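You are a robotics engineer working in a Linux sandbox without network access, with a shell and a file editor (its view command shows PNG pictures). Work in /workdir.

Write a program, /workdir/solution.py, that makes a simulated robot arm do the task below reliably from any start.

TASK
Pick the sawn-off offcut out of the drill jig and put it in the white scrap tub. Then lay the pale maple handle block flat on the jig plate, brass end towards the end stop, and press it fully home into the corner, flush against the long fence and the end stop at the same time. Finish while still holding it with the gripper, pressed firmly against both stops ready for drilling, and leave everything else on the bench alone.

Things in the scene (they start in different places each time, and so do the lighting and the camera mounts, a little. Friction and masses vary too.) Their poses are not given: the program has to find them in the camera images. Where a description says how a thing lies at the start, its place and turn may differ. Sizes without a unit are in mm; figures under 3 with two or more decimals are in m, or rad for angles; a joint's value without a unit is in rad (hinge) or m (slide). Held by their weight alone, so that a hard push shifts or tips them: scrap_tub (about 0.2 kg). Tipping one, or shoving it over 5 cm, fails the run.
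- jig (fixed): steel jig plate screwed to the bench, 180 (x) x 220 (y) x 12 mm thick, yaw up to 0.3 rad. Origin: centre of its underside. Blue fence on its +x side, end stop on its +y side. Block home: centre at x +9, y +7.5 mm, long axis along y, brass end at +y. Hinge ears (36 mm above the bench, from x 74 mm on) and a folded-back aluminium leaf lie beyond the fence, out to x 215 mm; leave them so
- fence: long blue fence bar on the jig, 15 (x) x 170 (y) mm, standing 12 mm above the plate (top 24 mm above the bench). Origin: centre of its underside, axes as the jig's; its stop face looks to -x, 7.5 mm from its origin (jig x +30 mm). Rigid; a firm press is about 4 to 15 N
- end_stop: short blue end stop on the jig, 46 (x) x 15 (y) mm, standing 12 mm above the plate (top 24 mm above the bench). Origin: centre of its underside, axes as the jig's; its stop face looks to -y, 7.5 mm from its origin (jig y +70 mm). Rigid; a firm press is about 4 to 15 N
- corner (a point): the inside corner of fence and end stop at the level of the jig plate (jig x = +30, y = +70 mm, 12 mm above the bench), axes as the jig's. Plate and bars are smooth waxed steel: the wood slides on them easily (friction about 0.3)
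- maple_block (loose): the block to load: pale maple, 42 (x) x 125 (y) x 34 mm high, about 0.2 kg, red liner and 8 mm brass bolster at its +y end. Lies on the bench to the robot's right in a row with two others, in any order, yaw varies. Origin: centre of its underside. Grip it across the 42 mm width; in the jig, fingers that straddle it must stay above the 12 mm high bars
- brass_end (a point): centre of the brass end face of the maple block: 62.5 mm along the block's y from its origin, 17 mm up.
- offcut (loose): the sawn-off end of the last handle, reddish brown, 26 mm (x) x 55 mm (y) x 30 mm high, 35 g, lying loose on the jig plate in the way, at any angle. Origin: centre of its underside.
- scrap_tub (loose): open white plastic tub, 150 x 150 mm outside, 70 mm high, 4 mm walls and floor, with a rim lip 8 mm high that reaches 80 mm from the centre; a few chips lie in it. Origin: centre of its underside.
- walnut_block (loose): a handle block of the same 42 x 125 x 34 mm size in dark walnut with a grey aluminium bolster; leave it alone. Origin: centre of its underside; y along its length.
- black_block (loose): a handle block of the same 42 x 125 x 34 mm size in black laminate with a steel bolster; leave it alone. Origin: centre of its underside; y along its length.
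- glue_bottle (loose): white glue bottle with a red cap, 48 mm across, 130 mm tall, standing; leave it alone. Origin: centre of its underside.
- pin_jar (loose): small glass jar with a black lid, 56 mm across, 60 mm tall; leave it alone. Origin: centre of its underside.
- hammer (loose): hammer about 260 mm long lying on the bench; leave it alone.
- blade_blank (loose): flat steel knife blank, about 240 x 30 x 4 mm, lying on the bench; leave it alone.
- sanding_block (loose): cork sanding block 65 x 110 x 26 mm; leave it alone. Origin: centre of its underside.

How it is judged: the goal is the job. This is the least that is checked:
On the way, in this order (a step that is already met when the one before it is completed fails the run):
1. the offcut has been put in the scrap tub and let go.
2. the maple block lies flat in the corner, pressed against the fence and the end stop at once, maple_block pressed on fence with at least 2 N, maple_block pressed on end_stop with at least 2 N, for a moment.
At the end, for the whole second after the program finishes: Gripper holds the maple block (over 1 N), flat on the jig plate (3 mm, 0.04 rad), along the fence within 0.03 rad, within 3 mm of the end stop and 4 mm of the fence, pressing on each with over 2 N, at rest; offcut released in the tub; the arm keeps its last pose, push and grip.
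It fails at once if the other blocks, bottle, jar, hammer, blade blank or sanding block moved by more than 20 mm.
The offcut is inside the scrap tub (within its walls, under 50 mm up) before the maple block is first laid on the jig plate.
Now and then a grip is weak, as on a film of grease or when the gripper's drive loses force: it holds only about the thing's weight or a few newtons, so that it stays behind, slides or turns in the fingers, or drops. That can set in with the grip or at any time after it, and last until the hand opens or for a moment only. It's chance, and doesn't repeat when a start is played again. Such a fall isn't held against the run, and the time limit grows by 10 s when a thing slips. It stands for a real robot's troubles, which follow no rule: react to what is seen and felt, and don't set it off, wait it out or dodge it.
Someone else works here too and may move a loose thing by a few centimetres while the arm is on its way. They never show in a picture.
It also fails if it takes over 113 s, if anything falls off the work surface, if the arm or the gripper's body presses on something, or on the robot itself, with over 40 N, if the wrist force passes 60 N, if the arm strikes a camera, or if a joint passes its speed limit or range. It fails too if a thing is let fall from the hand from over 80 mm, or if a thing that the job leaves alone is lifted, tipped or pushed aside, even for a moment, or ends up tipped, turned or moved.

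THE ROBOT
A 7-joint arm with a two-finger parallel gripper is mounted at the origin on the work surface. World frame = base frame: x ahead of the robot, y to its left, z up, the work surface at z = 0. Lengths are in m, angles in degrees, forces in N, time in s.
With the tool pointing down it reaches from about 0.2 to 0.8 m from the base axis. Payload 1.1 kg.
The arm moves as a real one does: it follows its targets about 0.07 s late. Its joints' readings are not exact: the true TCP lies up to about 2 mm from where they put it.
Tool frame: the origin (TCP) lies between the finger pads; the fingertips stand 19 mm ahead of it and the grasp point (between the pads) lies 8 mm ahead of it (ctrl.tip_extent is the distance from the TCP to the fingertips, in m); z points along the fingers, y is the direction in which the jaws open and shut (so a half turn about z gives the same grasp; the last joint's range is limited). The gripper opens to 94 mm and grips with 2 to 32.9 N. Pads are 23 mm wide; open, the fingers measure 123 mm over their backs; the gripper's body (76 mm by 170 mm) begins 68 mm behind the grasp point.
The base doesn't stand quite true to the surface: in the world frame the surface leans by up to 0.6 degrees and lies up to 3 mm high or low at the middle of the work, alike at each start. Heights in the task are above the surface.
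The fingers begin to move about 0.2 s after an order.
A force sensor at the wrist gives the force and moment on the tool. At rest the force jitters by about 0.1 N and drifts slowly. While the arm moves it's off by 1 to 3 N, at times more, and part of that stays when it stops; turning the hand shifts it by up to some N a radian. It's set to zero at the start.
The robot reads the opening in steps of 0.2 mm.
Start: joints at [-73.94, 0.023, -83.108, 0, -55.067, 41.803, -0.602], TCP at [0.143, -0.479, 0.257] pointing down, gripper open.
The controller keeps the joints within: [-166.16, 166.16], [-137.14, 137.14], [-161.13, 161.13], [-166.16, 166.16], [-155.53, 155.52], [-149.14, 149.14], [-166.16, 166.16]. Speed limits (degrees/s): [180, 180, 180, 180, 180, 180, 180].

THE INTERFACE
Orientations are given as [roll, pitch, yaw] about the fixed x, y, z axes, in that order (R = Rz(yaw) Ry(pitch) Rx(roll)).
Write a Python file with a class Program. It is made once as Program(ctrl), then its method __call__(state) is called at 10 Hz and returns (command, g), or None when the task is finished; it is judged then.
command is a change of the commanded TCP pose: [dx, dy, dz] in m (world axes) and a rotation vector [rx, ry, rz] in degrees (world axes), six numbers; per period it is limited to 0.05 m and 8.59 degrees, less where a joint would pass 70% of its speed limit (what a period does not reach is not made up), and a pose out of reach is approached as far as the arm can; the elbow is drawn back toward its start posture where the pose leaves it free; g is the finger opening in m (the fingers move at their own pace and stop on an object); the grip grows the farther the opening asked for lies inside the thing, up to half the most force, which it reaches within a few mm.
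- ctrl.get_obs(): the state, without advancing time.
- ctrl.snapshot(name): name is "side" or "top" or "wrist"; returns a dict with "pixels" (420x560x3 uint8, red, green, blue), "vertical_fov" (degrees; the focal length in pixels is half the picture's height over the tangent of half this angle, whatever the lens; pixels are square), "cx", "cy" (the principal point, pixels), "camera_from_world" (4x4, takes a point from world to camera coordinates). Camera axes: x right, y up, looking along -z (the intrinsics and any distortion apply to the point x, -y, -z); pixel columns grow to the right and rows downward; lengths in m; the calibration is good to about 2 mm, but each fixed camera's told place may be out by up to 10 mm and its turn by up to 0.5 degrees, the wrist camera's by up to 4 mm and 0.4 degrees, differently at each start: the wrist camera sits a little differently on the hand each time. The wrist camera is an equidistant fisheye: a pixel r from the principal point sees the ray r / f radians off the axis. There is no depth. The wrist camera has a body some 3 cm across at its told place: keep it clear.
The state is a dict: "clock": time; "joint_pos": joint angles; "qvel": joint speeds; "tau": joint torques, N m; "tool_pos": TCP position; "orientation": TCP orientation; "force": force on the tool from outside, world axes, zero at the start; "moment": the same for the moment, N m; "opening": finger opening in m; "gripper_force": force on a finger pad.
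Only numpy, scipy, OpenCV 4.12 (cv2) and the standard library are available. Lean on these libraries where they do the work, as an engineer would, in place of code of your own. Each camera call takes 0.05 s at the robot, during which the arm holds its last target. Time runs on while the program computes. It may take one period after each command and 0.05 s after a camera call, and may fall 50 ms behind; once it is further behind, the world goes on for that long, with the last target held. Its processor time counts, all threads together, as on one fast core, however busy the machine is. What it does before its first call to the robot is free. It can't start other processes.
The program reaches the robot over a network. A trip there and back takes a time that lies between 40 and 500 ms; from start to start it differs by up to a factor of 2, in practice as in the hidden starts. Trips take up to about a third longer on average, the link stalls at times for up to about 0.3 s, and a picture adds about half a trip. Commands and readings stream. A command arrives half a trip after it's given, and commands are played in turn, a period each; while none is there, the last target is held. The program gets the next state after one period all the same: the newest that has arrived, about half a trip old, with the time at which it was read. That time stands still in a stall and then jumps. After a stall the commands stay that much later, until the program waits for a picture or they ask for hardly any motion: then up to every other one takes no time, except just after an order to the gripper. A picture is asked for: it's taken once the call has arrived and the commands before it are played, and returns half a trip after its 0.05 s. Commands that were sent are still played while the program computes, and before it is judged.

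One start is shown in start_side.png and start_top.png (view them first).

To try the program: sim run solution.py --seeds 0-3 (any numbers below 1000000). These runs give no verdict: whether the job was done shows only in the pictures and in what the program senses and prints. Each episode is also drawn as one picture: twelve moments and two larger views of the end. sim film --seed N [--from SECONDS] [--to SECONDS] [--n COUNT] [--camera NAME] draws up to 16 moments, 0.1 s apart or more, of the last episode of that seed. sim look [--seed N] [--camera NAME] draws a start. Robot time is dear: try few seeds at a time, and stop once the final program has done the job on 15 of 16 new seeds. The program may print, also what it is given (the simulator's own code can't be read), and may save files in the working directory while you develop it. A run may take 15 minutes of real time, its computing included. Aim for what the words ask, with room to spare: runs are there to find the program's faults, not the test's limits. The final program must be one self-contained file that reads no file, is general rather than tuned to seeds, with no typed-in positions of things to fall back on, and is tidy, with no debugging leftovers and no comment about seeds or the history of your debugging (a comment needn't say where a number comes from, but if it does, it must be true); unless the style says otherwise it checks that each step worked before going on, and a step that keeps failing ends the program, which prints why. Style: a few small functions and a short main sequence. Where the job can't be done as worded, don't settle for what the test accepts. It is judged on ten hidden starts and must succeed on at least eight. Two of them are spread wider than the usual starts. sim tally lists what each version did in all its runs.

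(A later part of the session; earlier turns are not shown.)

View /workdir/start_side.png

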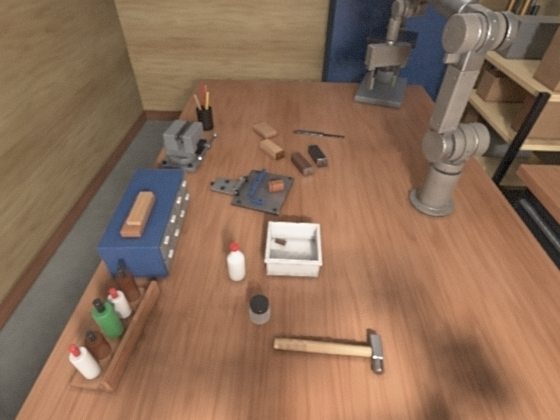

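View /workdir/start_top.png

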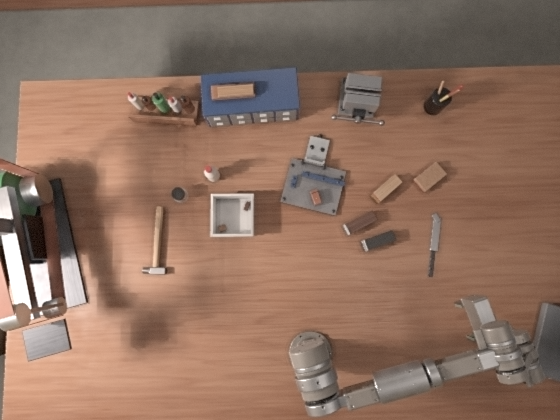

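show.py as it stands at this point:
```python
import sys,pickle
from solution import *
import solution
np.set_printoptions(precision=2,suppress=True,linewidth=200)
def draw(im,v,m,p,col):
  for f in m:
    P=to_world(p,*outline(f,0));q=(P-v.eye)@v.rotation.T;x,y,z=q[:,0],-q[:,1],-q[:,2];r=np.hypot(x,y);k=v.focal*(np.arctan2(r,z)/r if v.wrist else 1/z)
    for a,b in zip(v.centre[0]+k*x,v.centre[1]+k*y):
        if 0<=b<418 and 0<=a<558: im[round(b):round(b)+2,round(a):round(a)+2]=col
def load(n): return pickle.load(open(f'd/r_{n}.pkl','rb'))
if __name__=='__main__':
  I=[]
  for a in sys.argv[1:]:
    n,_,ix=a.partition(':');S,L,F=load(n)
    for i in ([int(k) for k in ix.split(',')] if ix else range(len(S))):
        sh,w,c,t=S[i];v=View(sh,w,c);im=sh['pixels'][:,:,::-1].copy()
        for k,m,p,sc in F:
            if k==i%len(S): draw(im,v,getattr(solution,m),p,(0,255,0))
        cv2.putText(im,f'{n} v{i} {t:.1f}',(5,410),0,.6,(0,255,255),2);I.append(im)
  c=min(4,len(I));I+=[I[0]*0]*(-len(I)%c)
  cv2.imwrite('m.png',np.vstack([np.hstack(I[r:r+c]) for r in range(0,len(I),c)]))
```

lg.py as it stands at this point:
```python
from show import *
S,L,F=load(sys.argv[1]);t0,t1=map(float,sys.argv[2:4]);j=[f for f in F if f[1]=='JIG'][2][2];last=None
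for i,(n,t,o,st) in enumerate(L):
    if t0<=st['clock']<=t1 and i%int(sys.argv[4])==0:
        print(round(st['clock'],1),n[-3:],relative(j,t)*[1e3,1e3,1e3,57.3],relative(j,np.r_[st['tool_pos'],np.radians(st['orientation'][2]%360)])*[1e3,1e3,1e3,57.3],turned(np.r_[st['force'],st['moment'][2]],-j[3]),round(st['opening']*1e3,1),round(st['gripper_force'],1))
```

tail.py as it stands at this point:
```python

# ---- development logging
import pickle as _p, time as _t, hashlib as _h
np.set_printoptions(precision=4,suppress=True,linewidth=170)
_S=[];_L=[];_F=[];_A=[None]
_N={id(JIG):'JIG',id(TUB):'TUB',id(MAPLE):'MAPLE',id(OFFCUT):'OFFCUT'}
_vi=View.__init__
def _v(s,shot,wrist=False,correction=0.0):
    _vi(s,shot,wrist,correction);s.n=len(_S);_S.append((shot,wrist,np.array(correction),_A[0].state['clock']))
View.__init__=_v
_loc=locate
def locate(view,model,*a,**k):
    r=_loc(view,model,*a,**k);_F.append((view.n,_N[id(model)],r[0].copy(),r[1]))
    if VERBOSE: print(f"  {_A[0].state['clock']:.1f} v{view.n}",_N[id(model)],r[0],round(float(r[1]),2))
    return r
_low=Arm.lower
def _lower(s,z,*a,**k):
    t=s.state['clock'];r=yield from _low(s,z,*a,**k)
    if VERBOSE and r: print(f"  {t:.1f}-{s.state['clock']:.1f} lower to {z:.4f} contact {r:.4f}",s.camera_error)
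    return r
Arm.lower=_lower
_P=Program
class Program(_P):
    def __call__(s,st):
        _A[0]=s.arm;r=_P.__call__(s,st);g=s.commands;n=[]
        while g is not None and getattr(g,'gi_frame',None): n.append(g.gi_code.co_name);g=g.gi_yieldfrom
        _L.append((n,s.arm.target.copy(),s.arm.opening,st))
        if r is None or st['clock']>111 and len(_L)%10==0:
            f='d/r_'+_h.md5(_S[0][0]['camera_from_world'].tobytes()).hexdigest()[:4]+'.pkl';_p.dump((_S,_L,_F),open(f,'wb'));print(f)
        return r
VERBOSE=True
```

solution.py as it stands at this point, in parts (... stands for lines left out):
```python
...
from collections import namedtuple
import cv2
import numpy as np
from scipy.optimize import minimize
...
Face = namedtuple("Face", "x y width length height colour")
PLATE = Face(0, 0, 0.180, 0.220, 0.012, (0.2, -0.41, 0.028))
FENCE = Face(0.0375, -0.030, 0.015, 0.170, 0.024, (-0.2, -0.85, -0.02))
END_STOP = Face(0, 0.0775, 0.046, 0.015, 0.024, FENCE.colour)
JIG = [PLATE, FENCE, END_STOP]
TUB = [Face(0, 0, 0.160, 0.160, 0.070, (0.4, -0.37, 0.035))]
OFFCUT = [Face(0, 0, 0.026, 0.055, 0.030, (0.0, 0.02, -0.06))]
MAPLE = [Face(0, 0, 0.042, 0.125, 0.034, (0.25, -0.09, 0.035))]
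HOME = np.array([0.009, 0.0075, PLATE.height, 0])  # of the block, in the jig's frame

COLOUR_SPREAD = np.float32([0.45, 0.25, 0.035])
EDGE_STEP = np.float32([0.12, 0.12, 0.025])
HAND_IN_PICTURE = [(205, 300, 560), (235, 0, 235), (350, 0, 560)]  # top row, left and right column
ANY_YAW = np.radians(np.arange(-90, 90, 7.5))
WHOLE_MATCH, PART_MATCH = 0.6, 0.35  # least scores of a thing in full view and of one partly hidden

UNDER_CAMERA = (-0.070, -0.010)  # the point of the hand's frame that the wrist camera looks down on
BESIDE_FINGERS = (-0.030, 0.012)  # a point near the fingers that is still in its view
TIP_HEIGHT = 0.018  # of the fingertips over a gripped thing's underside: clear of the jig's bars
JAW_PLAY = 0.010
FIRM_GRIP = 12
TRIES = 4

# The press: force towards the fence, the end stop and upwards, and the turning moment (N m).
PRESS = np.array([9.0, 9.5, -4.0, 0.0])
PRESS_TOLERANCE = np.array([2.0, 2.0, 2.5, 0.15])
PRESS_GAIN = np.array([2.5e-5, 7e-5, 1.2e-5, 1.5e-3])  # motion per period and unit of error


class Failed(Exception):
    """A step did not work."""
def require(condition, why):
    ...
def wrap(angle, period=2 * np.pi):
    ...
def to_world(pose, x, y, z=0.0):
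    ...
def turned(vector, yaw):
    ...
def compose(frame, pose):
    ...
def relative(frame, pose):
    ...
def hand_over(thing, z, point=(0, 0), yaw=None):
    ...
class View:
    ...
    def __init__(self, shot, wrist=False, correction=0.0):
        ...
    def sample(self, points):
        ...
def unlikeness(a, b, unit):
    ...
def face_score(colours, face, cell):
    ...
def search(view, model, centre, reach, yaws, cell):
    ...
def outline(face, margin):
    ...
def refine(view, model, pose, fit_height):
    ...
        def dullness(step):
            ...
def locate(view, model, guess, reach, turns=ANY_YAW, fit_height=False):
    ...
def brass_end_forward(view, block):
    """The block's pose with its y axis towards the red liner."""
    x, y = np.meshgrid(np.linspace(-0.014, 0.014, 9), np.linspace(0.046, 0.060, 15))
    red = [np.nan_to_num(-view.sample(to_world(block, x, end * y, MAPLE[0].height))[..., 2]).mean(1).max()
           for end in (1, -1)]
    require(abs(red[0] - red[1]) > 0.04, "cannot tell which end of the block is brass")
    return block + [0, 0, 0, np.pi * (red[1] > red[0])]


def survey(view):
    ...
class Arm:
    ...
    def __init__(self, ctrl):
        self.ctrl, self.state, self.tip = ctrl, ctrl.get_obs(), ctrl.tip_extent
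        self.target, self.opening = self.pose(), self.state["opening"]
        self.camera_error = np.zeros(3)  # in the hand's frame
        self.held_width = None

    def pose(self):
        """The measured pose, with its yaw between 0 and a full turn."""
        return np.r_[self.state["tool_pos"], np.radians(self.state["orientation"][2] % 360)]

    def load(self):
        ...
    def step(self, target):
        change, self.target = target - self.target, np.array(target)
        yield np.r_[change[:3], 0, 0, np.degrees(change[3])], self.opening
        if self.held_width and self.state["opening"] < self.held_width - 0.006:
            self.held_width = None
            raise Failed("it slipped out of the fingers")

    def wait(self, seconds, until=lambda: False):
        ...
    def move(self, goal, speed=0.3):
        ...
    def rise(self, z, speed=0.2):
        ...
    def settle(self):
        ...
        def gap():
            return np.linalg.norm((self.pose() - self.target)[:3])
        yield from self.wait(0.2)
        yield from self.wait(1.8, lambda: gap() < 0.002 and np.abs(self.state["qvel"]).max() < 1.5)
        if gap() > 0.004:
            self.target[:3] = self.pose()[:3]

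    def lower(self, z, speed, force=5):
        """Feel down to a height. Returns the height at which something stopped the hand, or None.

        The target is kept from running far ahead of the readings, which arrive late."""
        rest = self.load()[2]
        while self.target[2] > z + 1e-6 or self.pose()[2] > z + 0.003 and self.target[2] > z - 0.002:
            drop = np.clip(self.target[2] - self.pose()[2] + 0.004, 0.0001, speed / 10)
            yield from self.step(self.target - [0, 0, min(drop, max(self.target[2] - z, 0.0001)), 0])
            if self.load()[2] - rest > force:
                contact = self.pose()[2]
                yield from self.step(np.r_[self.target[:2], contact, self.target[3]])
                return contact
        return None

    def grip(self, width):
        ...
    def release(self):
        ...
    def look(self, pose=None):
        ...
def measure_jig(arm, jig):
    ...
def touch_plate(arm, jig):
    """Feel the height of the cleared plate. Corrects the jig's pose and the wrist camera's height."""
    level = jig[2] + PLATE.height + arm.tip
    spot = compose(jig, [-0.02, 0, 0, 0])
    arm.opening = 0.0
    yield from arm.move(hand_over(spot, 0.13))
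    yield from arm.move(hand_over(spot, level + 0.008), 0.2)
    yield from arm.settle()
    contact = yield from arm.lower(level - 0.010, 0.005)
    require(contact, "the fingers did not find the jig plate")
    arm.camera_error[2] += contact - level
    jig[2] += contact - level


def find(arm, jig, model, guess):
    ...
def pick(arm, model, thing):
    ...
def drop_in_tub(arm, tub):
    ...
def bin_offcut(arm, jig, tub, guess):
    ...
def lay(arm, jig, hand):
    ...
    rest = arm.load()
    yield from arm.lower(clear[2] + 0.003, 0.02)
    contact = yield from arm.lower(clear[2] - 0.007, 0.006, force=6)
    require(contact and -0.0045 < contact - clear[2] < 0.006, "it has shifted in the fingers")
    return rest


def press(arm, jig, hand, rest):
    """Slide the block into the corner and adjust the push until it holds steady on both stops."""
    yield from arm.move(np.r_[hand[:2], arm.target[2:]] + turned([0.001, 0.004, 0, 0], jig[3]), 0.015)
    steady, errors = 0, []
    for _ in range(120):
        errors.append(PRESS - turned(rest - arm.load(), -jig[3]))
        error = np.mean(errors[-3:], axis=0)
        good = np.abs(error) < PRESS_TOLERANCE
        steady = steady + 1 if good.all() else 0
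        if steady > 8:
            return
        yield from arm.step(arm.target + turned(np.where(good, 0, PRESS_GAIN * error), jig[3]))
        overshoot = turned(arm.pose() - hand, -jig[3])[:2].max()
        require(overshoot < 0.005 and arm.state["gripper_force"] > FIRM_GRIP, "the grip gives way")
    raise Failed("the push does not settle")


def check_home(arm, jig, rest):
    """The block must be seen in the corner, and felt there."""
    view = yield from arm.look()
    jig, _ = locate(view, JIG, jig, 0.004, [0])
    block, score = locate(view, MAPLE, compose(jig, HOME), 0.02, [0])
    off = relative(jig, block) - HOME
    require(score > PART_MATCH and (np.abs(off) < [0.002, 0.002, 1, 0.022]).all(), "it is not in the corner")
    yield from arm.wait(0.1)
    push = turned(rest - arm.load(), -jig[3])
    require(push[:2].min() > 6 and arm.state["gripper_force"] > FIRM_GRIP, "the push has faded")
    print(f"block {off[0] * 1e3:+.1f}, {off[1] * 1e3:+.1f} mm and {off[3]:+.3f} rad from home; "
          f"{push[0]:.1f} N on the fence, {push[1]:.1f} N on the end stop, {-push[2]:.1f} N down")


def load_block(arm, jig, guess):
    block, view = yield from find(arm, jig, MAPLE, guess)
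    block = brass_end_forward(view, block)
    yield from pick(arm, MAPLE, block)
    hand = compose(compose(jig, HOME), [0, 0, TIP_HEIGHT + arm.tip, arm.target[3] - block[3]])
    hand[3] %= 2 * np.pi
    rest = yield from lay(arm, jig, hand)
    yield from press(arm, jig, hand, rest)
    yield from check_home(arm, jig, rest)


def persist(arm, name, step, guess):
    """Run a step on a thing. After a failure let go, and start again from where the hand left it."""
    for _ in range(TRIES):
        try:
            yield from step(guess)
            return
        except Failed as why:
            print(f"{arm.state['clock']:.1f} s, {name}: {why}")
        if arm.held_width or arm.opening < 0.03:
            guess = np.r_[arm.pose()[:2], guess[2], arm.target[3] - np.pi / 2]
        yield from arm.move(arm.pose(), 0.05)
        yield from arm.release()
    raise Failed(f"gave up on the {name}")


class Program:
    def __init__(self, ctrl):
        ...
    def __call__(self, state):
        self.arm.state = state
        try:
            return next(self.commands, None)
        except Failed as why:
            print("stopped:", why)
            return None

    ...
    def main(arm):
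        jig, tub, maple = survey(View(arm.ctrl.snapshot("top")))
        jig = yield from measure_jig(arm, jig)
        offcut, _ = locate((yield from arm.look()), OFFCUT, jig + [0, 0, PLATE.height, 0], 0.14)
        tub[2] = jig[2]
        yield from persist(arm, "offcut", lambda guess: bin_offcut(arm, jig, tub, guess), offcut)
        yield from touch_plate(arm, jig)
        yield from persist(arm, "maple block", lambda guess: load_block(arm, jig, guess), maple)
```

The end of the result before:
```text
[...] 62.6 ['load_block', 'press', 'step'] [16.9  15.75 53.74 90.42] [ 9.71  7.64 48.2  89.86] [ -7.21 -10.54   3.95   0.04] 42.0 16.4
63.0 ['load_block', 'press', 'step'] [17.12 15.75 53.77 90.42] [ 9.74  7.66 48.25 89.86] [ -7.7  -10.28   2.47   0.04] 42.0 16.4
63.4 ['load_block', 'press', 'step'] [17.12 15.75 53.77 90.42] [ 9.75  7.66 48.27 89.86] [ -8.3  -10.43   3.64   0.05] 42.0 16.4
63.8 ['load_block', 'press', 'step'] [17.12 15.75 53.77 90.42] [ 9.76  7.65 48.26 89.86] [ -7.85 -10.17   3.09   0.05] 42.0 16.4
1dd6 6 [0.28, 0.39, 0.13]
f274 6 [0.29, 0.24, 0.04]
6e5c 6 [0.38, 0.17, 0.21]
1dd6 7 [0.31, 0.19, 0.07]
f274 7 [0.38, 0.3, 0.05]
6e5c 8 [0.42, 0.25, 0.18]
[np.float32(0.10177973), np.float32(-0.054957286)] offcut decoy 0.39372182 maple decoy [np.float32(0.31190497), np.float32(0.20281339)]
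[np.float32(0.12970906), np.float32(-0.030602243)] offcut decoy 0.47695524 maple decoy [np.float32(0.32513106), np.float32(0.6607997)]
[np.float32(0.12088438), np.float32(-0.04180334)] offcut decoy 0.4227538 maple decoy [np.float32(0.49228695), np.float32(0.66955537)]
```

```bash
cd /workdir; python3 - <<'E'
s=open('solution.py').read()
def rep(a,b):
    global s
    assert s.count(a)==1,a
    s=s.replace(a,b)
def between(a,b,new):
    global s
    i=s.index(a);j=s.index(b,i);s=s[:i]+new+s[j:]
rep("[(205, 300, 560)","[(205, 285, 560)")
rep("MAPLE = [Face","OFFCUT_LENGTHWISE = [OFFCUT[0]._replace(width=0.055, length=0.026)]\nMAPLE = [Face")
between("PRESS = np","# ------",'''PRESS = np.array([10.0, 10.0, -4.5, 0.0])
PRESS_TOLERANCE = np.array([2.5, 2.0, 3.0, 0.15])
PRESS_GAIN = np.array([4e-5, 7e-5, 2e-5, 2e-3])  # motion per period and unit of error
PRESS_LEAD = np.array([0.003, 0.006, 0.002, 0.0])  # first guess of the target, from where the block is home


class Stopped(Exception):
    """The job cannot go on."""


class Failed(Stopped):
    """A step did not work, but may be tried again."""


def require(condition, why, error=Failed):
    if not condition:
        raise error(why)


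''')
rep('''"""The block's pose with its y axis towards the red liner."""''','''"""The block's pose with its y axis towards the red liner; None if no liner shows."""''')
rep('''    require(abs(red[0] - red[1]) > 0.04, "cannot tell which end of the block is brass")
    return block + [0, 0, 0, np.pi * (red[1] > red[0])]''','''    return block + [0, 0, 0, np.pi * (red[1] > red[0])] if abs(red[0] - red[1]) > 0.05 else None''')
rep('''        self.target, self.opening = self.pose(), self.state["opening"]
''','''        self.target = np.r_[self.state["tool_pos"], np.radians(self.state["orientation"][2] % 360)]
        self.opening = self.state["opening"]
''')
between('        """The measured pose, with','    def load','''        """The measured pose."""
        yaw = self.target[3] + wrap(np.radians(self.state["orientation"][2]) - self.target[3])
        return np.r_[self.state["tool_pos"], yaw]

''')
between('    def lower(','    def look(','''    def lower(self, z, speed=0.02, force=5):
        """Feel down to a height. Returns the height at which something stopped the hand, or None.

        The readings arrive late, so the target is kept within a few mm of them."""
        rest = self.load()[2]
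        for _ in range(200):
            drop = np.clip(self.target[2] - self.pose()[2] + 0.004, 0.0001, speed / 10)
            yield from self.step(np.r_[self.target[:2], max(self.target[2] - drop, z), self.target[3]])
            if self.load()[2] - rest > force:
                contact = self.pose()[2]
                yield from self.step(np.r_[self.target[:2], contact, self.target[3]])
                return contact
            if self.target[2] <= z and self.pose()[2] < z + 0.003:
                break
        return None

    def grip(self, width):
        self.opening = width - 0.014
        yield from self.wait(2, lambda: self.state["gripper_force"] > FIRM_GRIP)
        yield from self.wait(0.2)
        require(abs(self.state["opening"] - width) < 0.0055, "the fingers did not close on its width")
        require(self.state["gripper_force"] > FIRM_GRIP, "the grip is weak")
        self.held_width = self.state["opening"]

    def release(self):
        """If the fingers are closed on something, stop pushing and open them just enough to let go."""
        self.held_width = None
        if self.state["opening"] > self.opening + 0.002:
            yield from self.move(self.pose(), 0.05)
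            self.opening = self.state["opening"] + JAW_PLAY
            yield from self.wait(2, lambda: self.state["opening"] > self.opening - 0.002)

''')
rep("lower(level - 0.010, 0.005)","lower(level - 0.010, speed=0.005)")
between('def find(','def press(','''def resting_pose(view, jig, model, pose):
    """Fit a thing again at the height of what it lies on: the bench, the plate, or something higher."""
    x, y = relative(jig, pose)[:2]
    level = jig[2] + PLATE.height * (abs(x) < PLATE.width / 2 and abs(y) < PLATE.length / 2)
    over_leaf = 0.06 < x < 0.215 and abs(y) < 0.06
    if over_leaf or model is MAPLE:
        pose, _ = locate(view, model, np.r_[pose[:2], level + 0.015 * over_leaf, pose[3]], 0.015, [0], True)
        if pose[2] > level + 0.008:
            return pose
    return locate(view, model, np.r_[pose[:2], level, pose[3]], 0.015, [0])[0]


def find(arm, jig, model, thing):
    """Update a loose thing's pose by looking straight down on it; search from higher up if it is not there."""
    near = True
    for _ in range(TRIES):
        yield from arm.rise(0.12)
        view = yield from arm.look(hand_over(thing, 0.19 if near else 0.33, UNDER_CAMERA))
        pose, score = locate(view, model, np.r_[thing[:2], jig[2] + 0.006, thing[3]], 0.11 if near else 0.22)
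        pose = resting_pose(view, jig, model, pose) if score > WHOLE_MATCH else None
        centred = near and pose is not None and np.hypot(*(pose - thing)[:2]) < 0.035
        if centred and model is MAPLE:
            pose = brass_end_forward(view, pose)
        require(near or pose is not None, "it is nowhere to be seen")
        near = pose is not None
        if near:
            thing[:] = pose
            if centred:
                return
    raise Failed("cannot get a clear view of it")


def pick(arm, model, thing, play, clear=0.0):
    """Make sure a thing is still in place and grip it across its width, feeling the way below `clear`."""
    top = max(thing[2] + model[0].height, clear) + arm.tip
    bottom = thing[2] + TIP_HEIGHT + arm.tip
    arm.opening = model[0].width + play
    view = yield from arm.look(hand_over(thing, top + 0.02, BESIDE_FINGERS))
    again, score = locate(view, model, thing, 0.06, np.radians([-15, -7.5, 0, 7.5, 15]))
    moved = np.abs(relative(thing, again))[[0, 1, 3]]
    require(score > PART_MATCH and (moved < [0.4 * play, 0.005, 6 * play]).all(), "it has been moved")
    yield from arm.move(hand_over(thing, top + 0.004), 0.1)
    yield from arm.settle()
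    contact = yield from arm.lower(bottom)
    require(contact is None or contact < bottom + 0.005, "a finger came down on something")
    yield from arm.grip(model[0].width)


def pick_offcut(arm, tub, offcut):
    """Grip the offcut; if it has fallen beside the tub, with the jaws along the tub's wall."""
    x, y, _, yaw = relative(tub, offcut)
    gap = max(abs(x), abs(y)) - TUB[0].width / 2
    jaws_to_wall = abs(np.cos(yaw) if abs(x) > abs(y) else np.sin(yaw)) > 0.7
    rim = tub[2] + TUB[0].height if gap < 0.08 else 0.0
    if gap < 0.045 and jaws_to_wall:
        yield from pick(arm, OFFCUT_LENGTHWISE, offcut + [0, 0, 0, np.pi / 2], 2 * JAW_PLAY, rim)
    else:
        yield from pick(arm, OFFCUT, offcut, 2 * JAW_PLAY, rim)


def drop_in_tub(arm, tub):
    """Carry the offcut over the tub, wherever that stands now, and let go of it near the floor."""
    yield from arm.rise(0.135)
    for _ in range(TRIES):
        view = yield from arm.look(hand_over(tub, 0.135, yaw=np.pi))
        pose, score = locate(view, TUB, tub, 0.08, ANY_YAW[6:18])
        require(score > 0.2, "the wrist camera does not see the tub", Stopped)
        moved, tub[:] = np.hypot(*(pose - tub)[:2]), pose
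        if moved < 0.02:
            break
    yield from arm.move(hand_over(tub, tub[2] + 0.07, yaw=np.pi), 0.15)
    yield from arm.settle()
    yield from arm.lower(tub[2] + 0.055)
    yield from arm.release()


def bin_offcut(arm, jig, tub, offcut):
    """Put the offcut in the tub, unless it has fallen there already."""
    yield from find(arm, jig, OFFCUT, offcut)
    if np.abs(relative(tub, offcut)[:2]).max() < 0.068:
        return
    yield from pick_offcut(arm, tub, offcut)
    yield from drop_in_tub(arm, tub)
    offcut[:2] = tub[:2]
    yield from arm.rise(0.11)
    view = yield from arm.look(hand_over(tub, 0.17, (-0.05, 0), np.pi))
    require(locate(view, OFFCUT, tub, 0.06)[1] > WHOLE_MATCH, "it is not to be seen in the tub")


def lay(arm, jig, hand):
    """Lay the block on the plate a little short of both stops. Returns the load read in mid air."""
    short = hand + turned([-0.007, -0.007, 0, 0], jig[3])
    yield from arm.rise(hand[2] + 0.053, 0.12)
    yield from arm.move(np.r_[short[:2], arm.target[2], short[3]], 0.25)
    yield from arm.move(short + [0, 0, 0.016, 0], 0.1)
    yield from arm.settle()
    rest = arm.load()
    contact = yield from arm.lower(short[2] - 0.008, speed=0.009, force=6)
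    require(contact is not None and -0.0045 < contact - short[2] < 0.006, "it has shifted in the fingers")
    return rest


''')
rep("turned([0.001, 0.004, 0, 0], jig[3]), 0.015)","turned(PRESS_LEAD, jig[3]), 0.015)")
rep("(np.abs(off) < [0.002, 0.002, 1, 0.022]).all()","(np.abs(off[[0, 1, 3]]) < [0.002, 0.002, 0.022]).all()")
between("def load_block","class Program",'''def load_block(arm, jig, block):
    """Take the maple block from wherever it lies and hold it pressed home."""
    yield from find(arm, jig, MAPLE, block)
    yield from pick(arm, MAPLE, block, JAW_PLAY)
    hand = compose(compose(jig, HOME), [0, 0, TIP_HEIGHT + arm.tip, arm.target[3] - block[3]])
    hand[3] %= 2 * np.pi
    rest = yield from lay(arm, jig, hand)
    yield from press(arm, jig, hand, rest)
    yield from check_home(arm, jig, rest)


def persist(arm, name, thing, step):
    """Run a step on a thing. After a failure let go, and start again from where the hand left it."""
    for _ in range(TRIES):
        try:
            yield from step()
            return
        except Failed as why:
            print(f"{arm.state['clock']:.1f} s, {name}: {why}")
        if arm.held_width:
            thing[:] = arm.pose() - [0, 0, 0, np.pi / 2]
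        yield from arm.release()
    raise Stopped(f"gave up on the {name}")


''')
rep('''        if self.held_width and self.state["opening"] < self.held_width - 0.006:
            self.held_width = None
            raise Failed("it slipped out of the fingers")''','''        if self.held_width:
            require(self.state["opening"] > self.held_width - 0.006, "it slipped out of the fingers")''')
rep('''        if self.state["opening"] > self.opening + 0.002:
''','''        yield from self.wait(0.3)
        if self.state["opening"] > self.opening + 0.002:
''')
rep("        except Failed as why:\n            print(\"stopped","        except Stopped as why:\n            print(\"stopped")
rep('"offcut", lambda guess: bin_offcut(arm, jig, tub, guess), offcut)','"offcut", offcut, lambda: bin_offcut(arm, jig, tub, offcut))')
rep('"maple block", lambda guess: load_block(arm, jig, guess), maple)','"maple block", maple, lambda: load_block(arm, jig, maple))')
open('solution.py','w').write(s)
E
sed -i "s/id(OFFCUT):'OFFCUT'/id(OFFCUT):'OFFCUT',id(OFFCUT_LENGTHWISE):'OFFCUT_LENGTHWISE'/" tail.py
cat solution.py tail.py > dev.py; for s in 43 18 35 50; do sim run dev.py --seeds $s; done
```

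```text
seed 43: ran (71.16 s, 0.94 s of it while the program computed)
  peaks (forces smoothed over 0.04 s; joint_speed as a share of its limit): {'wrist_N': 17.57, 'joint_speed': 0.47}
  printed:
      0.0 v0 JIG [0.4485 0.0929 0.     0.2126] 0.57
      0.0 v0 TUB [0.3215 0.3411 0.     0.119 ] 1.04
      0.0 v0 MAPLE [ 0.657  -0.1862  0.      0.1116] 1.0
      5.1 v1 JIG [0.4542 0.0915 0.0032 0.2056] 0.83
      9.7 v2 JIG [0.4541 0.0833 0.0049 0.2041] 0.83
      10.3 v3 OFFCUT [ 0.5486  0.1294  0.016  -1.2349] 1.03
      13.5 v4 OFFCUT [ 0.5485  0.1295  0.01   -1.2337] 1.03
      13.5 v4 OFFCUT [ 0.5481  0.1297  0.0155 -1.2286] 1.01
      15.2 v5 OFFCUT [ 0.5477  0.1306  0.0155 -1.2181] 0.61
      16.4-19.0 lower to 0.0525 contact 0.0578 [ 0.004  -0.0009 -0.0008]
    19.0 s, offcut: a finger came down on something
      22.5 v6 OFFCUT [ 0.5482  0.1295  0.01   -1.2273] 1.03
      22.5 v6 OFFCUT [ 0.5482  0.1296  0.0158 -1.23  ] 1.01
      24.3 v7 OFFCUT [ 0.5478  0.1308  0.0158 -1.2188] 0.63
      25.5-28.2 lower to 0.0528 contact 0.0578 [ 0.004  -0.0009 -0.0008]
      32.8 v8 TUB [0.3273 0.3373 0.004  0.1171] 0.53
      39.8 v9 OFFCUT [0.3253 0.3334 0.004  1.5654] 1.07
      42.9-45.2 lower to 0.0250 contact 0.0352 [ 0.004  -0.0009 -0.0008]
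      48.7 v10 MAPLE [ 0.6614 -0.1884  0.0102  0.1186] 1.02
      48.7 v10 MAPLE [ 0.6615 -0.1896  0.0039  0.1187] 1.13
      48.7 v10 MAPLE [ 0.6615 -0.1897  0.0042  0.1195] 1.14
      50.8 v11 MAPLE [ 0.6624 -0.1884  0.0042  0.1166] 0.63
      60.2-63.0 lower to 0.0452 contact 0.0549 [ 0.004  -0.0009 -0.0007]
      69.4 v12 JIG [0.4553 0.089  0.0042 0.2019] 0.31
      69.4 v12 MAPLE [0.4633 0.0973 0.0162 0.201 ] 0.51
    block +0.5, -1.0 mm and -0.001 rad from home; 7.8 N on the fence, 9.6 N on the end stop, 7.0 N down
    d/r_5366.pkl
seed 43 drawn, picture: /workdir/pics/film_6_43.png
1 run
seed 18: ran (61.89 s, 0.97 s of it while the program computed)
  peaks (forces smoothed over 0.04 s; joint_speed as a share of its limit): {'wrist_N': 14.45, 'joint_speed': 0.47}; upsets: ['scrap_tub was moved 35 mm at 19.3 s']
  printed:
      0.0 v0 JIG [ 0.5172  0.0471  0.     -0.2502] 0.63
      0.0 v0 TUB [0.5124 0.4086 0.     0.0722] 1.03
      0.0 v0 MAPLE [ 0.6162 -0.2239  0.     -0.12  ] 0.93
      4.7 v1 JIG [ 0.5171  0.0399  0.0043 -0.2465] 0.79
      9.0 v2 JIG [ 0.516   0.0443  0.0062 -0.2483] 0.81
      9.5 v3 OFFCUT [0.484  0.0097 0.0173 0.032 ] 0.85
      11.2 v4 OFFCUT [0.4841 0.0096 0.0113 0.0364] 0.85
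      11.2 v4 OFFCUT [0.4843 0.0097 0.0173 0.0207] 0.86
      12.8 v5 OFFCUT [0.4843 0.0103 0.0173 0.0363] 0.43
      20.8 v6 TUB [0.5398 0.4237 0.0053 0.0683] 0.58
      22.0 v7 TUB [0.54   0.4239 0.0053 0.0695] 0.45
      29.1 v8 OFFCUT [ 0.5443  0.4217  0.0053 -1.5656] 0.9
      32.4-35.0 lower to 0.0263 contact 0.0347 [-0.002  -0.0011 -0.001 ]
      38.7 v9 MAPLE [ 0.617  -0.2298  0.0097 -0.1045] 0.93
      38.7 v9 MAPLE [ 0.6165 -0.2309  0.0039 -0.1053] 1.03
      38.7 v9 MAPLE [ 0.6165 -0.2309  0.0037 -0.1065] 1.04
      40.4 v10 MAPLE [ 0.6172 -0.2304  0.0037 -0.1065] 0.53
      49.2-51.6 lower to 0.0447 contact 0.0539 [-0.002  -0.0011 -0.0025]
      60.2 v11 JIG [ 0.5174  0.0429  0.0037 -0.2508] 0.34
      60.2 v11 MAPLE [ 0.5287  0.0481  0.0157 -0.2531] 0.44
    block +0.7, +0.4 mm and -0.002 rad from home; 8.2 N on the fence, 10.5 N on the end stop, 7.3 N down
    d/r_8cc6.pkl
seed 18 drawn, picture: /workdir/pics/film_7_18.png
1 run
seed 35: ran (58.46 s, 0.88 s of it while the program computed)
  peaks (forces smoothed over 0.04 s; joint_speed as a share of its limit): {'wrist_N': 15.37, 'joint_speed': 0.46}; upsets: ['scrap_tub was moved 22 mm at 7.6 s']
  printed:
      0.0 v0 JIG [0.6216 0.024  0.     0.2771] 0.47
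      0.0 v0 TUB [ 0.585  0.272  0.    -0.102] 0.95
      0.0 v0 MAPLE [ 0.5147 -0.2008  0.     -0.1816] 0.76
      4.9 v1 JIG [ 0.6223  0.0218 -0.0019  0.2774] 0.87
      9.2 v2 JIG [0.6215 0.026  0.0009 0.2732] 0.94
      9.6 v3 OFFCUT [ 0.5878  0.0218  0.0115 -0.6748] 1.06
      11.8 v4 OFFCUT [ 0.5869  0.0226  0.0055 -0.6743] 1.09
      11.8 v4 OFFCUT [ 0.5873  0.0225  0.0115 -0.6757] 1.08
      13.3 v5 OFFCUT [ 0.587   0.0227  0.0115 -0.6743] 0.47
      21.8 v6 TUB [ 0.589   0.2481 -0.0005 -0.0944] 0.49
      22.8 v7 TUB [ 0.589   0.2477 -0.0005 -0.0938] 0.46
      29.6 v8 OFFCUT [ 0.5939  0.2479 -0.0005 -1.5363] 1.07
      32.4-34.1 lower to 0.0205 contact 0.0340 [-0.0021  0.0002 -0.0014]
      36.8 v9 MAPLE [ 0.5144 -0.1989  0.009  -0.1654] 0.96
      36.8 v9 MAPLE [ 0.5142 -0.1993  0.0034 -0.1672] 1.07
      36.8 v9 MAPLE [ 0.5142 -0.1993  0.003  -0.1677] 1.07
      38.5 v10 MAPLE [ 0.5141 -0.199   0.003  -0.1669] 0.55
      46.7-48.9 lower to 0.0440 contact 0.0547 [-0.0021  0.0002  0.0021]
      56.8 v11 JIG [0.6218 0.0246 0.003  0.2724] 0.4
      56.8 v11 MAPLE [0.6284 0.0348 0.015  0.2748] 0.45
    block +0.1, +0.6 mm and +0.002 rad from home; 8.9 N on the fence, 9.5 N on the end stop, 5.5 N down
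    d/r_d376.pkl
seed 35 drawn, picture: /workdir/pics/film_8_35.png
1 run
seed 50: ran (60.21 s, 0.9 s of it while the program computed)
  peaks (forces smoothed over 0.04 s; joint_speed as a share of its limit): {'wrist_N': 13.81, 'joint_speed': 0.46}
  printed:
      0.0 v0 JIG [0.5534 0.1132 0.     0.2871] 0.67
      0.0 v0 TUB [ 0.3745  0.4307  0.     -0.0316] 0.89
      0.0 v0 MAPLE [ 0.4499 -0.1887  0.      0.9656] 0.91
      5.0 v1 JIG [0.5657 0.1248 0.0021 0.2857] 0.85
      9.3 v2 JIG [0.5629 0.1225 0.003  0.2852] 0.9
      9.8 v3 OFFCUT [0.5212 0.1034 0.0145 1.7141] 1.01
      12.4 v4 OFFCUT [0.521  0.1024 0.0085 1.7228] 1.04
      12.4 v4 OFFCUT [0.5211 0.103  0.0145 1.7249] 1.06
      14.0 v5 OFFCUT [0.521  0.1026 0.0145 1.7039] 0.61
      21.6 v6 TUB [ 0.3841  0.4413  0.0025 -0.034 ] 0.49
      28.4 v7 OFFCUT [ 0.3895  0.4503  0.0025 -1.5838] 0.97
      31.8-34.0 lower to 0.0235 contact 0.0342 [ 0.0007 -0.0017 -0.0005]
      37.7 v8 MAPLE [ 0.4586 -0.1801  0.0092  0.9728] 0.97
      37.7 v8 MAPLE [ 0.459  -0.1802  0.0056  0.9719] 1.04
      37.7 v8 MAPLE [ 0.4592 -0.1803  0.0032  0.9706] 1.05
      39.4 v9 MAPLE [ 0.4592 -0.1806  0.0032  0.9737] 0.51
      48.1-50.7 lower to 0.0442 contact 0.0519 [ 0.0007 -0.0017  0.0003]
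      58.5 v10 JIG [0.5643 0.1248 0.0032 0.282 ] 0.37
      58.5 v10 MAPLE [0.5712 0.1351 0.0152 0.2828] 0.47
    block +0.5, +0.5 mm and +0.001 rad from home; 8.4 N on the fence, 8.7 N on the end stop, 5.3 N down
    d/r_4d00.pkl
seed 50 drawn, picture: /workdir/pics/film_9_50.png
1 run
```

```bash
cd /workdir; python3 show.py 5366:4,5,9,12 8cc6:4,5,10,11 d376:4,5,10,11; python3 lg.py 8cc6 51 61 4; python3 lg.py 8cc6 22 30 4; sim film --seed 43 --from 14 --to 30 --n 4 --camera side
```

View /workdir/m.png

```text
51.1 ['_lower', 'lower', 'step'] [ 3.06 -1.51 46.52 90.06] [ 3.04 -1.27 50.51 90.1 ] [ 0.49 -0.12 -1.95  0.01] 42.0 16.4
51.5 ['_lower', 'lower', 'step'] [ 3.06 -1.51 47.65 90.06] [ 3.12 -1.26 47.65 90.1 ] [-1.51 -0.63  4.16 -0.  ] 42.0 16.4
51.9 ['press', 'move', 'step'] [ 4.21 -0.03 47.87 90.06] [ 3.99 -1.49 47.56 90.03] [-3.63  0.6  12.92  0.01] 42.0 16.4
52.3 ['press', 'move', 'step'] [ 6.89  3.46 48.41 90.06] [ 4.   -1.49 47.59 90.02] [-1.78  1.24 10.83  0.08] 42.0 16.4
52.7 ['press', 'move', 'step'] [ 9.98  7.5  49.03 90.06] [ 5.61 -1.04 47.65 89.72] [-2.78 -1.66 11.38  0.02] 42.0 16.4
53.1 ['press', 'move', 'step'] [12.38 10.62 49.51 90.06] [ 9.52  0.27 47.64 89.41] [-2.48 -2.16  8.65 -0.  ] 42.0 16.4
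53.5 ['load_block', 'press', 'step'] [13.25 11.87 49.81 90.06] [10.57  2.67 47.68 89.48] [-4.42 -4.8  10.1   0.17] 42.0 16.5
53.9 ['load_block', 'press', 'step'] [13.92 13.31 50.48 90.13] [10.64  3.66 47.69 89.51] [-5.54 -5.32 10.21  0.21] 42.0 16.5
54.3 ['load_block', 'press', 'step'] [14.52 14.79 51.08 90.21] [10.75  4.97 47.72 89.58] [-5.72 -4.48  8.31  0.17] 42.0 16.5
54.7 ['load_block', 'press', 'step'] [15.12 15.93 51.56 90.29] [10.82  5.32 47.76 89.61] [-5.62 -8.18  7.43  0.23] 42.0 16.5
55.1 ['load_block', 'press', 'step'] [15.67 15.93 52.01 90.38] [10.88  5.37 47.75 89.68] [ -6.37 -10.06   7.84   0.25] 42.0 16.5
55.5 ['load_block', 'press', 'step'] [16.1  15.93 52.43 90.49] [10.94  5.4  47.8  89.69] [ -6.72 -10.44   6.82   0.28] 42.0 16.5
55.9 ['load_block', 'press', 'step'] [16.1  15.93 52.79 90.6 ] [10.98  5.41 47.83 89.73] [ -7.13 -10.58   6.25   0.2 ] 42.0 16.5
56.3 ['load_block', 'press', 'step'] [16.31 15.93 53.1  90.64] [11.    5.41 47.84 89.79] [ -6.82 -10.5    5.88   0.09] 42.0 16.4
56.7 ['load_block', 'press', 'step'] [16.52 15.93 53.33 90.64] [11.01  5.43 47.9  89.81] [ -6.76 -10.18   3.11   0.07] 42.0 16.4
57.1 ['load_block', 'press', 'step'] [17.   15.93 53.33 90.64] [11.01  5.43 47.9  89.81] [-6.06 -9.97  2.74  0.06] 42.0 16.4
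57.5 ['load_block', 'press', 'step'] [17.25 15.93 53.33 90.64] [11.05  5.45 47.9  89.83] [ -7.81 -10.72   4.64   0.04] 42.0 16.4
57.9 ['load_block', 'press', 'step'] [17.25 15.93 53.46 90.64] [11.07  5.47 47.92 89.84] [ -8.13 -10.89   5.17   0.05] 42.0 16.4
58.3 ['load_block', 'press', 'step'] [17.25 15.93 53.7  90.64] [11.09  5.46 47.93 89.84] [ -8.29 -10.9    5.22   0.05] 42.0 16.4
58.7 ['load_block', 'press', 'step'] [17.25 15.93 53.95 90.64] [11.08  5.45 47.92 89.84] [ -8.29 -11.02   5.2    0.05] 42.0 16.4
59.1 ['load_block', 'press', 'step'] [17.25 15.93 54.07 90.64] [11.08  5.46 47.93 89.84] [ -7.4  -10.67   4.73   0.04] 42.0 16.4
59.5 ['load_block', 'press', 'step'] [17.25 15.93 54.07 90.64] [11.08  5.46 47.92 89.84] [ -7.42 -10.64   4.73   0.04] 42.0 16.4
60.4 [] [17.25 15.93 54.07 90.64] [11.08  5.44 47.92 89.84] [ -7.5  -10.69   4.91   0.04] 42.0 16.4
22.2 ['drop_in_tub', 'move', 'step'] [-70.11 373.69 109.86 194.24] [-69.85 373.43 128.37 194.24] [ 0.42 -0.57 -0.15  0.  ] 25.9 16.4
22.6 ['drop_in_tub', 'move', 'step'] [-70.   373.83  71.59 194.24] [-68.73 374.89 116.24 194.24] [ 0.52  0.14  0.5  -0.01] 25.9 16.4
23.0 ['settle', 'wait', 'step'] [-69.99 373.84  69.02 194.24] [-70.1  373.12  71.81 194.24] [ 0.74  0.05 -0.58 -0.02] 25.9 16.4
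23.4 ['_lower', 'lower', 'step'] [-69.99 373.84  65.25 194.24] [-69.77 373.55  69.43 194.24] [ 0.3  -0.91 -0.77 -0.  ] 25.9 16.4
23.8 ['_lower', 'lower', 'step'] [-69.99 373.84  62.05 194.24] [-69.47 373.33  66.13 194.25] [ 0.43 -0.77 -0.21 -0.02] 25.9 16.4
24.2 ['_lower', 'lower', 'step'] [-69.99 373.84  58.52 194.24] [-69.67 373.09  62.52 194.25] [ 0.34 -0.65 -0.47 -0.02] 25.9 16.4
24.6 ['_lower', 'lower', 'step'] [-69.99 373.84  54.88 194.24] [-69.68 373.07  58.88 194.25] [ 0.27 -0.77 -0.36 -0.02] 25.9 16.4
25.0 ['release', 'wait', 'step'] [-69.99 373.84  54.02 194.24] [-69.71 373.03  55.19 194.25] [ 0.86 -0.71 -0.25 -0.01] 25.9 16.4
25.4 ['release', 'move', 'step'] [-69.6  373.45  54.89 194.25] [-69.45 373.34  55.17 194.25] [ 0.62 -0.42 -0.21 -0.  ] 25.9 16.4
25.8 ['release', 'wait', 'step'] [-69.47 373.32  55.19 194.25] [-69.43 373.4   55.18 194.31] [ 0.63 -0.34 -0.06 -0.  ] 25.9 16.4
26.2 ['rise', 'move', 'step'] [-69.47 373.32  58.79 194.25] [-68.95 373.04  55.17 194.22] [ 0.13 -0.49  0.42 -0.01] 35.4 0.0
26.6 ['rise', 'move', 'step'] [-69.47 373.32 100.17 194.25] [-70.84 370.62  54.9  194.22] [-0.51 -1.57 -0.49 -0.03] 36.0 0.0
27.0 ['look', 'move', 'step'] [-93.96 367.44 133.77 194.24] [-68.77 373.24 101.8  194.22] [-0.61 -0.71  0.45 -0.01] 36.0 0.0
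27.4 ['settle', 'wait', 'step'] [-118.46  361.55  163.77  194.24] [-89.96 365.68 139.33 193.89] [ 0.39 -0.77  0.73 -0.  ] 36.0 0.0
27.8 ['settle', 'wait', 'step'] [-118.46  361.55  163.77  194.24] [-117.28  361.22  166.78  194.18] [ 0.5  -0.62  0.31 -0.01] 36.0 0.0
28.2 ['settle', 'wait', 'step'] [-118.46  361.55  163.77  194.24] [-118.4   361.07  166.03  194.24] [ 0.35 -0.69  0.24 -0.01] 36.0 0.0
28.6 ['settle', 'wait', 'step'] [-118.46  361.55  163.77  194.24] [-118.67  360.83  165.79  194.24] [ 0.35 -0.72 -0.13 -0.01] 36.0 0.0
29.4 ['touch_plate', 'move', 'step'] [-109.    327.    159.97  184.34] [-118.59  360.98  164.14  194.11] [ 0.59 -0.26 -0.4  -0.03] 36.0 0.0
29.8 ['touch_plate', 'move', 'step'] [-86.13 243.46 150.78 160.4 ] [-112.66  328.75  156.1   184.18] [-1.37 -0.56 -1.07 -0.01] 1.0 0.0
picture: /workdir/pics/part_0_43.png
```

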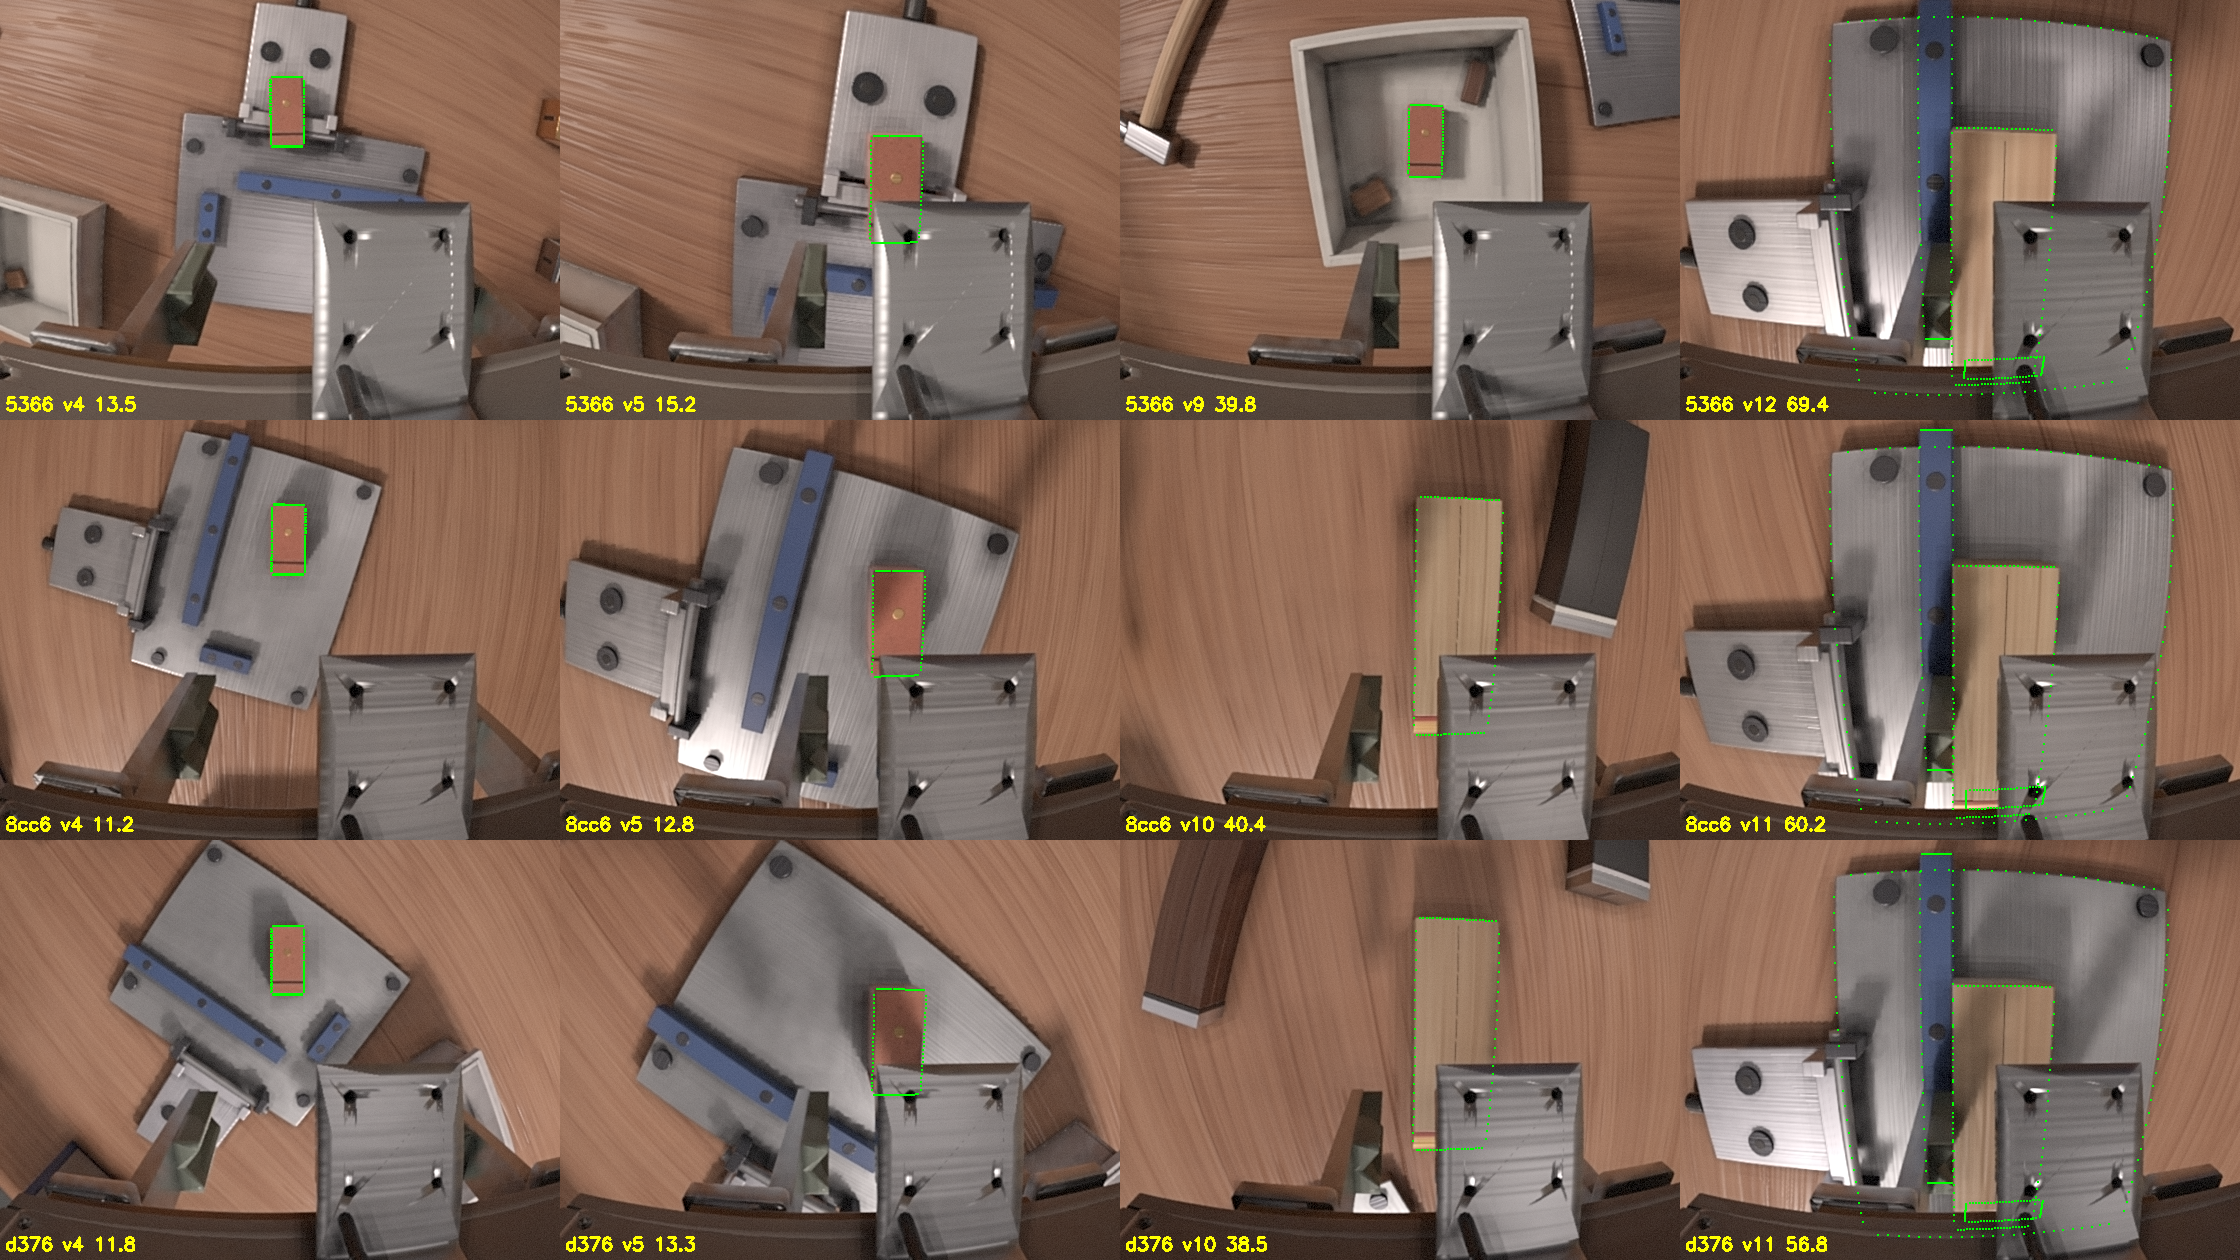

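```bash
cd /workdir; python3 - <<'E'
from show import *
import glob
for f in sorted(glob.glob('d/r_*')):
    S,L,F=pickle.load(open(f,'rb'));o=[]
    for m,mod in (('OFFCUT',OFFCUT),('MAPLE',MAPLE)):
      seen={k:p for k,mm,p,sc in F if mm==m and k>0}
      for k in list(seen)[-3:]:
        v=View(*S[k][:3]);o.append(np.nanmedian(v.sample(to_world(seen[k],*outline(mod[0],-.007)[:,None]))[0],0)*[1,1,10])
    print(f[4:8],*o)
E
```

```text
1dd6 [ 0.06 -0.03 -0.51] [ 0.03  0.   -0.56] [-0.06  0.01 -0.52] [ 0.27 -0.06  0.57] [ 0.32 -0.07  0.6 ] [ 0.2  -0.03  0.57]
4d00 [ 0.12  0.1  -0.71] [ 0.05  0.13 -0.72] [ 0.17  0.11 -0.74] [ 0.26 -0.1   0.54] [ 0.27 -0.11  0.59] [ 0.31 -0.11  0.55]
5366 [ 0.01  0.08 -0.73] [-0.04  0.1  -0.77] [ 0.01  0.1  -0.73] [ 0.26 -0.08  0.43] [ 0.29 -0.09  0.41] [ 0.24 -0.08  0.4 ]
6e5c [ 0.13  0.06 -0.63] [ 0.14  0.07 -0.65] [ 0.16  0.1  -0.65] [ 0.35 -0.08  0.43] [ 0.36 -0.07  0.44] [ 0.42 -0.09  0.4 ]
8cc6 [ 0.06  0.09 -0.98] [-0.03  0.1  -1.  ] [ 0.06  0.1  -0.93] [ 0.2  -0.11  0.55] [ 0.19 -0.11  0.55] [ 0.17 -0.11  0.53]
d376 [ 0.01  0.08 -0.68] [-0.39  0.09 -0.71] [ 0.    0.09 -0.64] [ 0.1  -0.08  0.45] [ 0.14 -0.11  0.48] [ 0.06 -0.07  0.45]
f274 [ 0.06  0.05 -0.78] [ 0.03  0.08 -0.78] [ 0.1   0.04 -0.8 ] [ 0.24 -0.08  0.32] [ 0.25 -0.1   0.34] [ 0.29 -0.1   0.34]
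```

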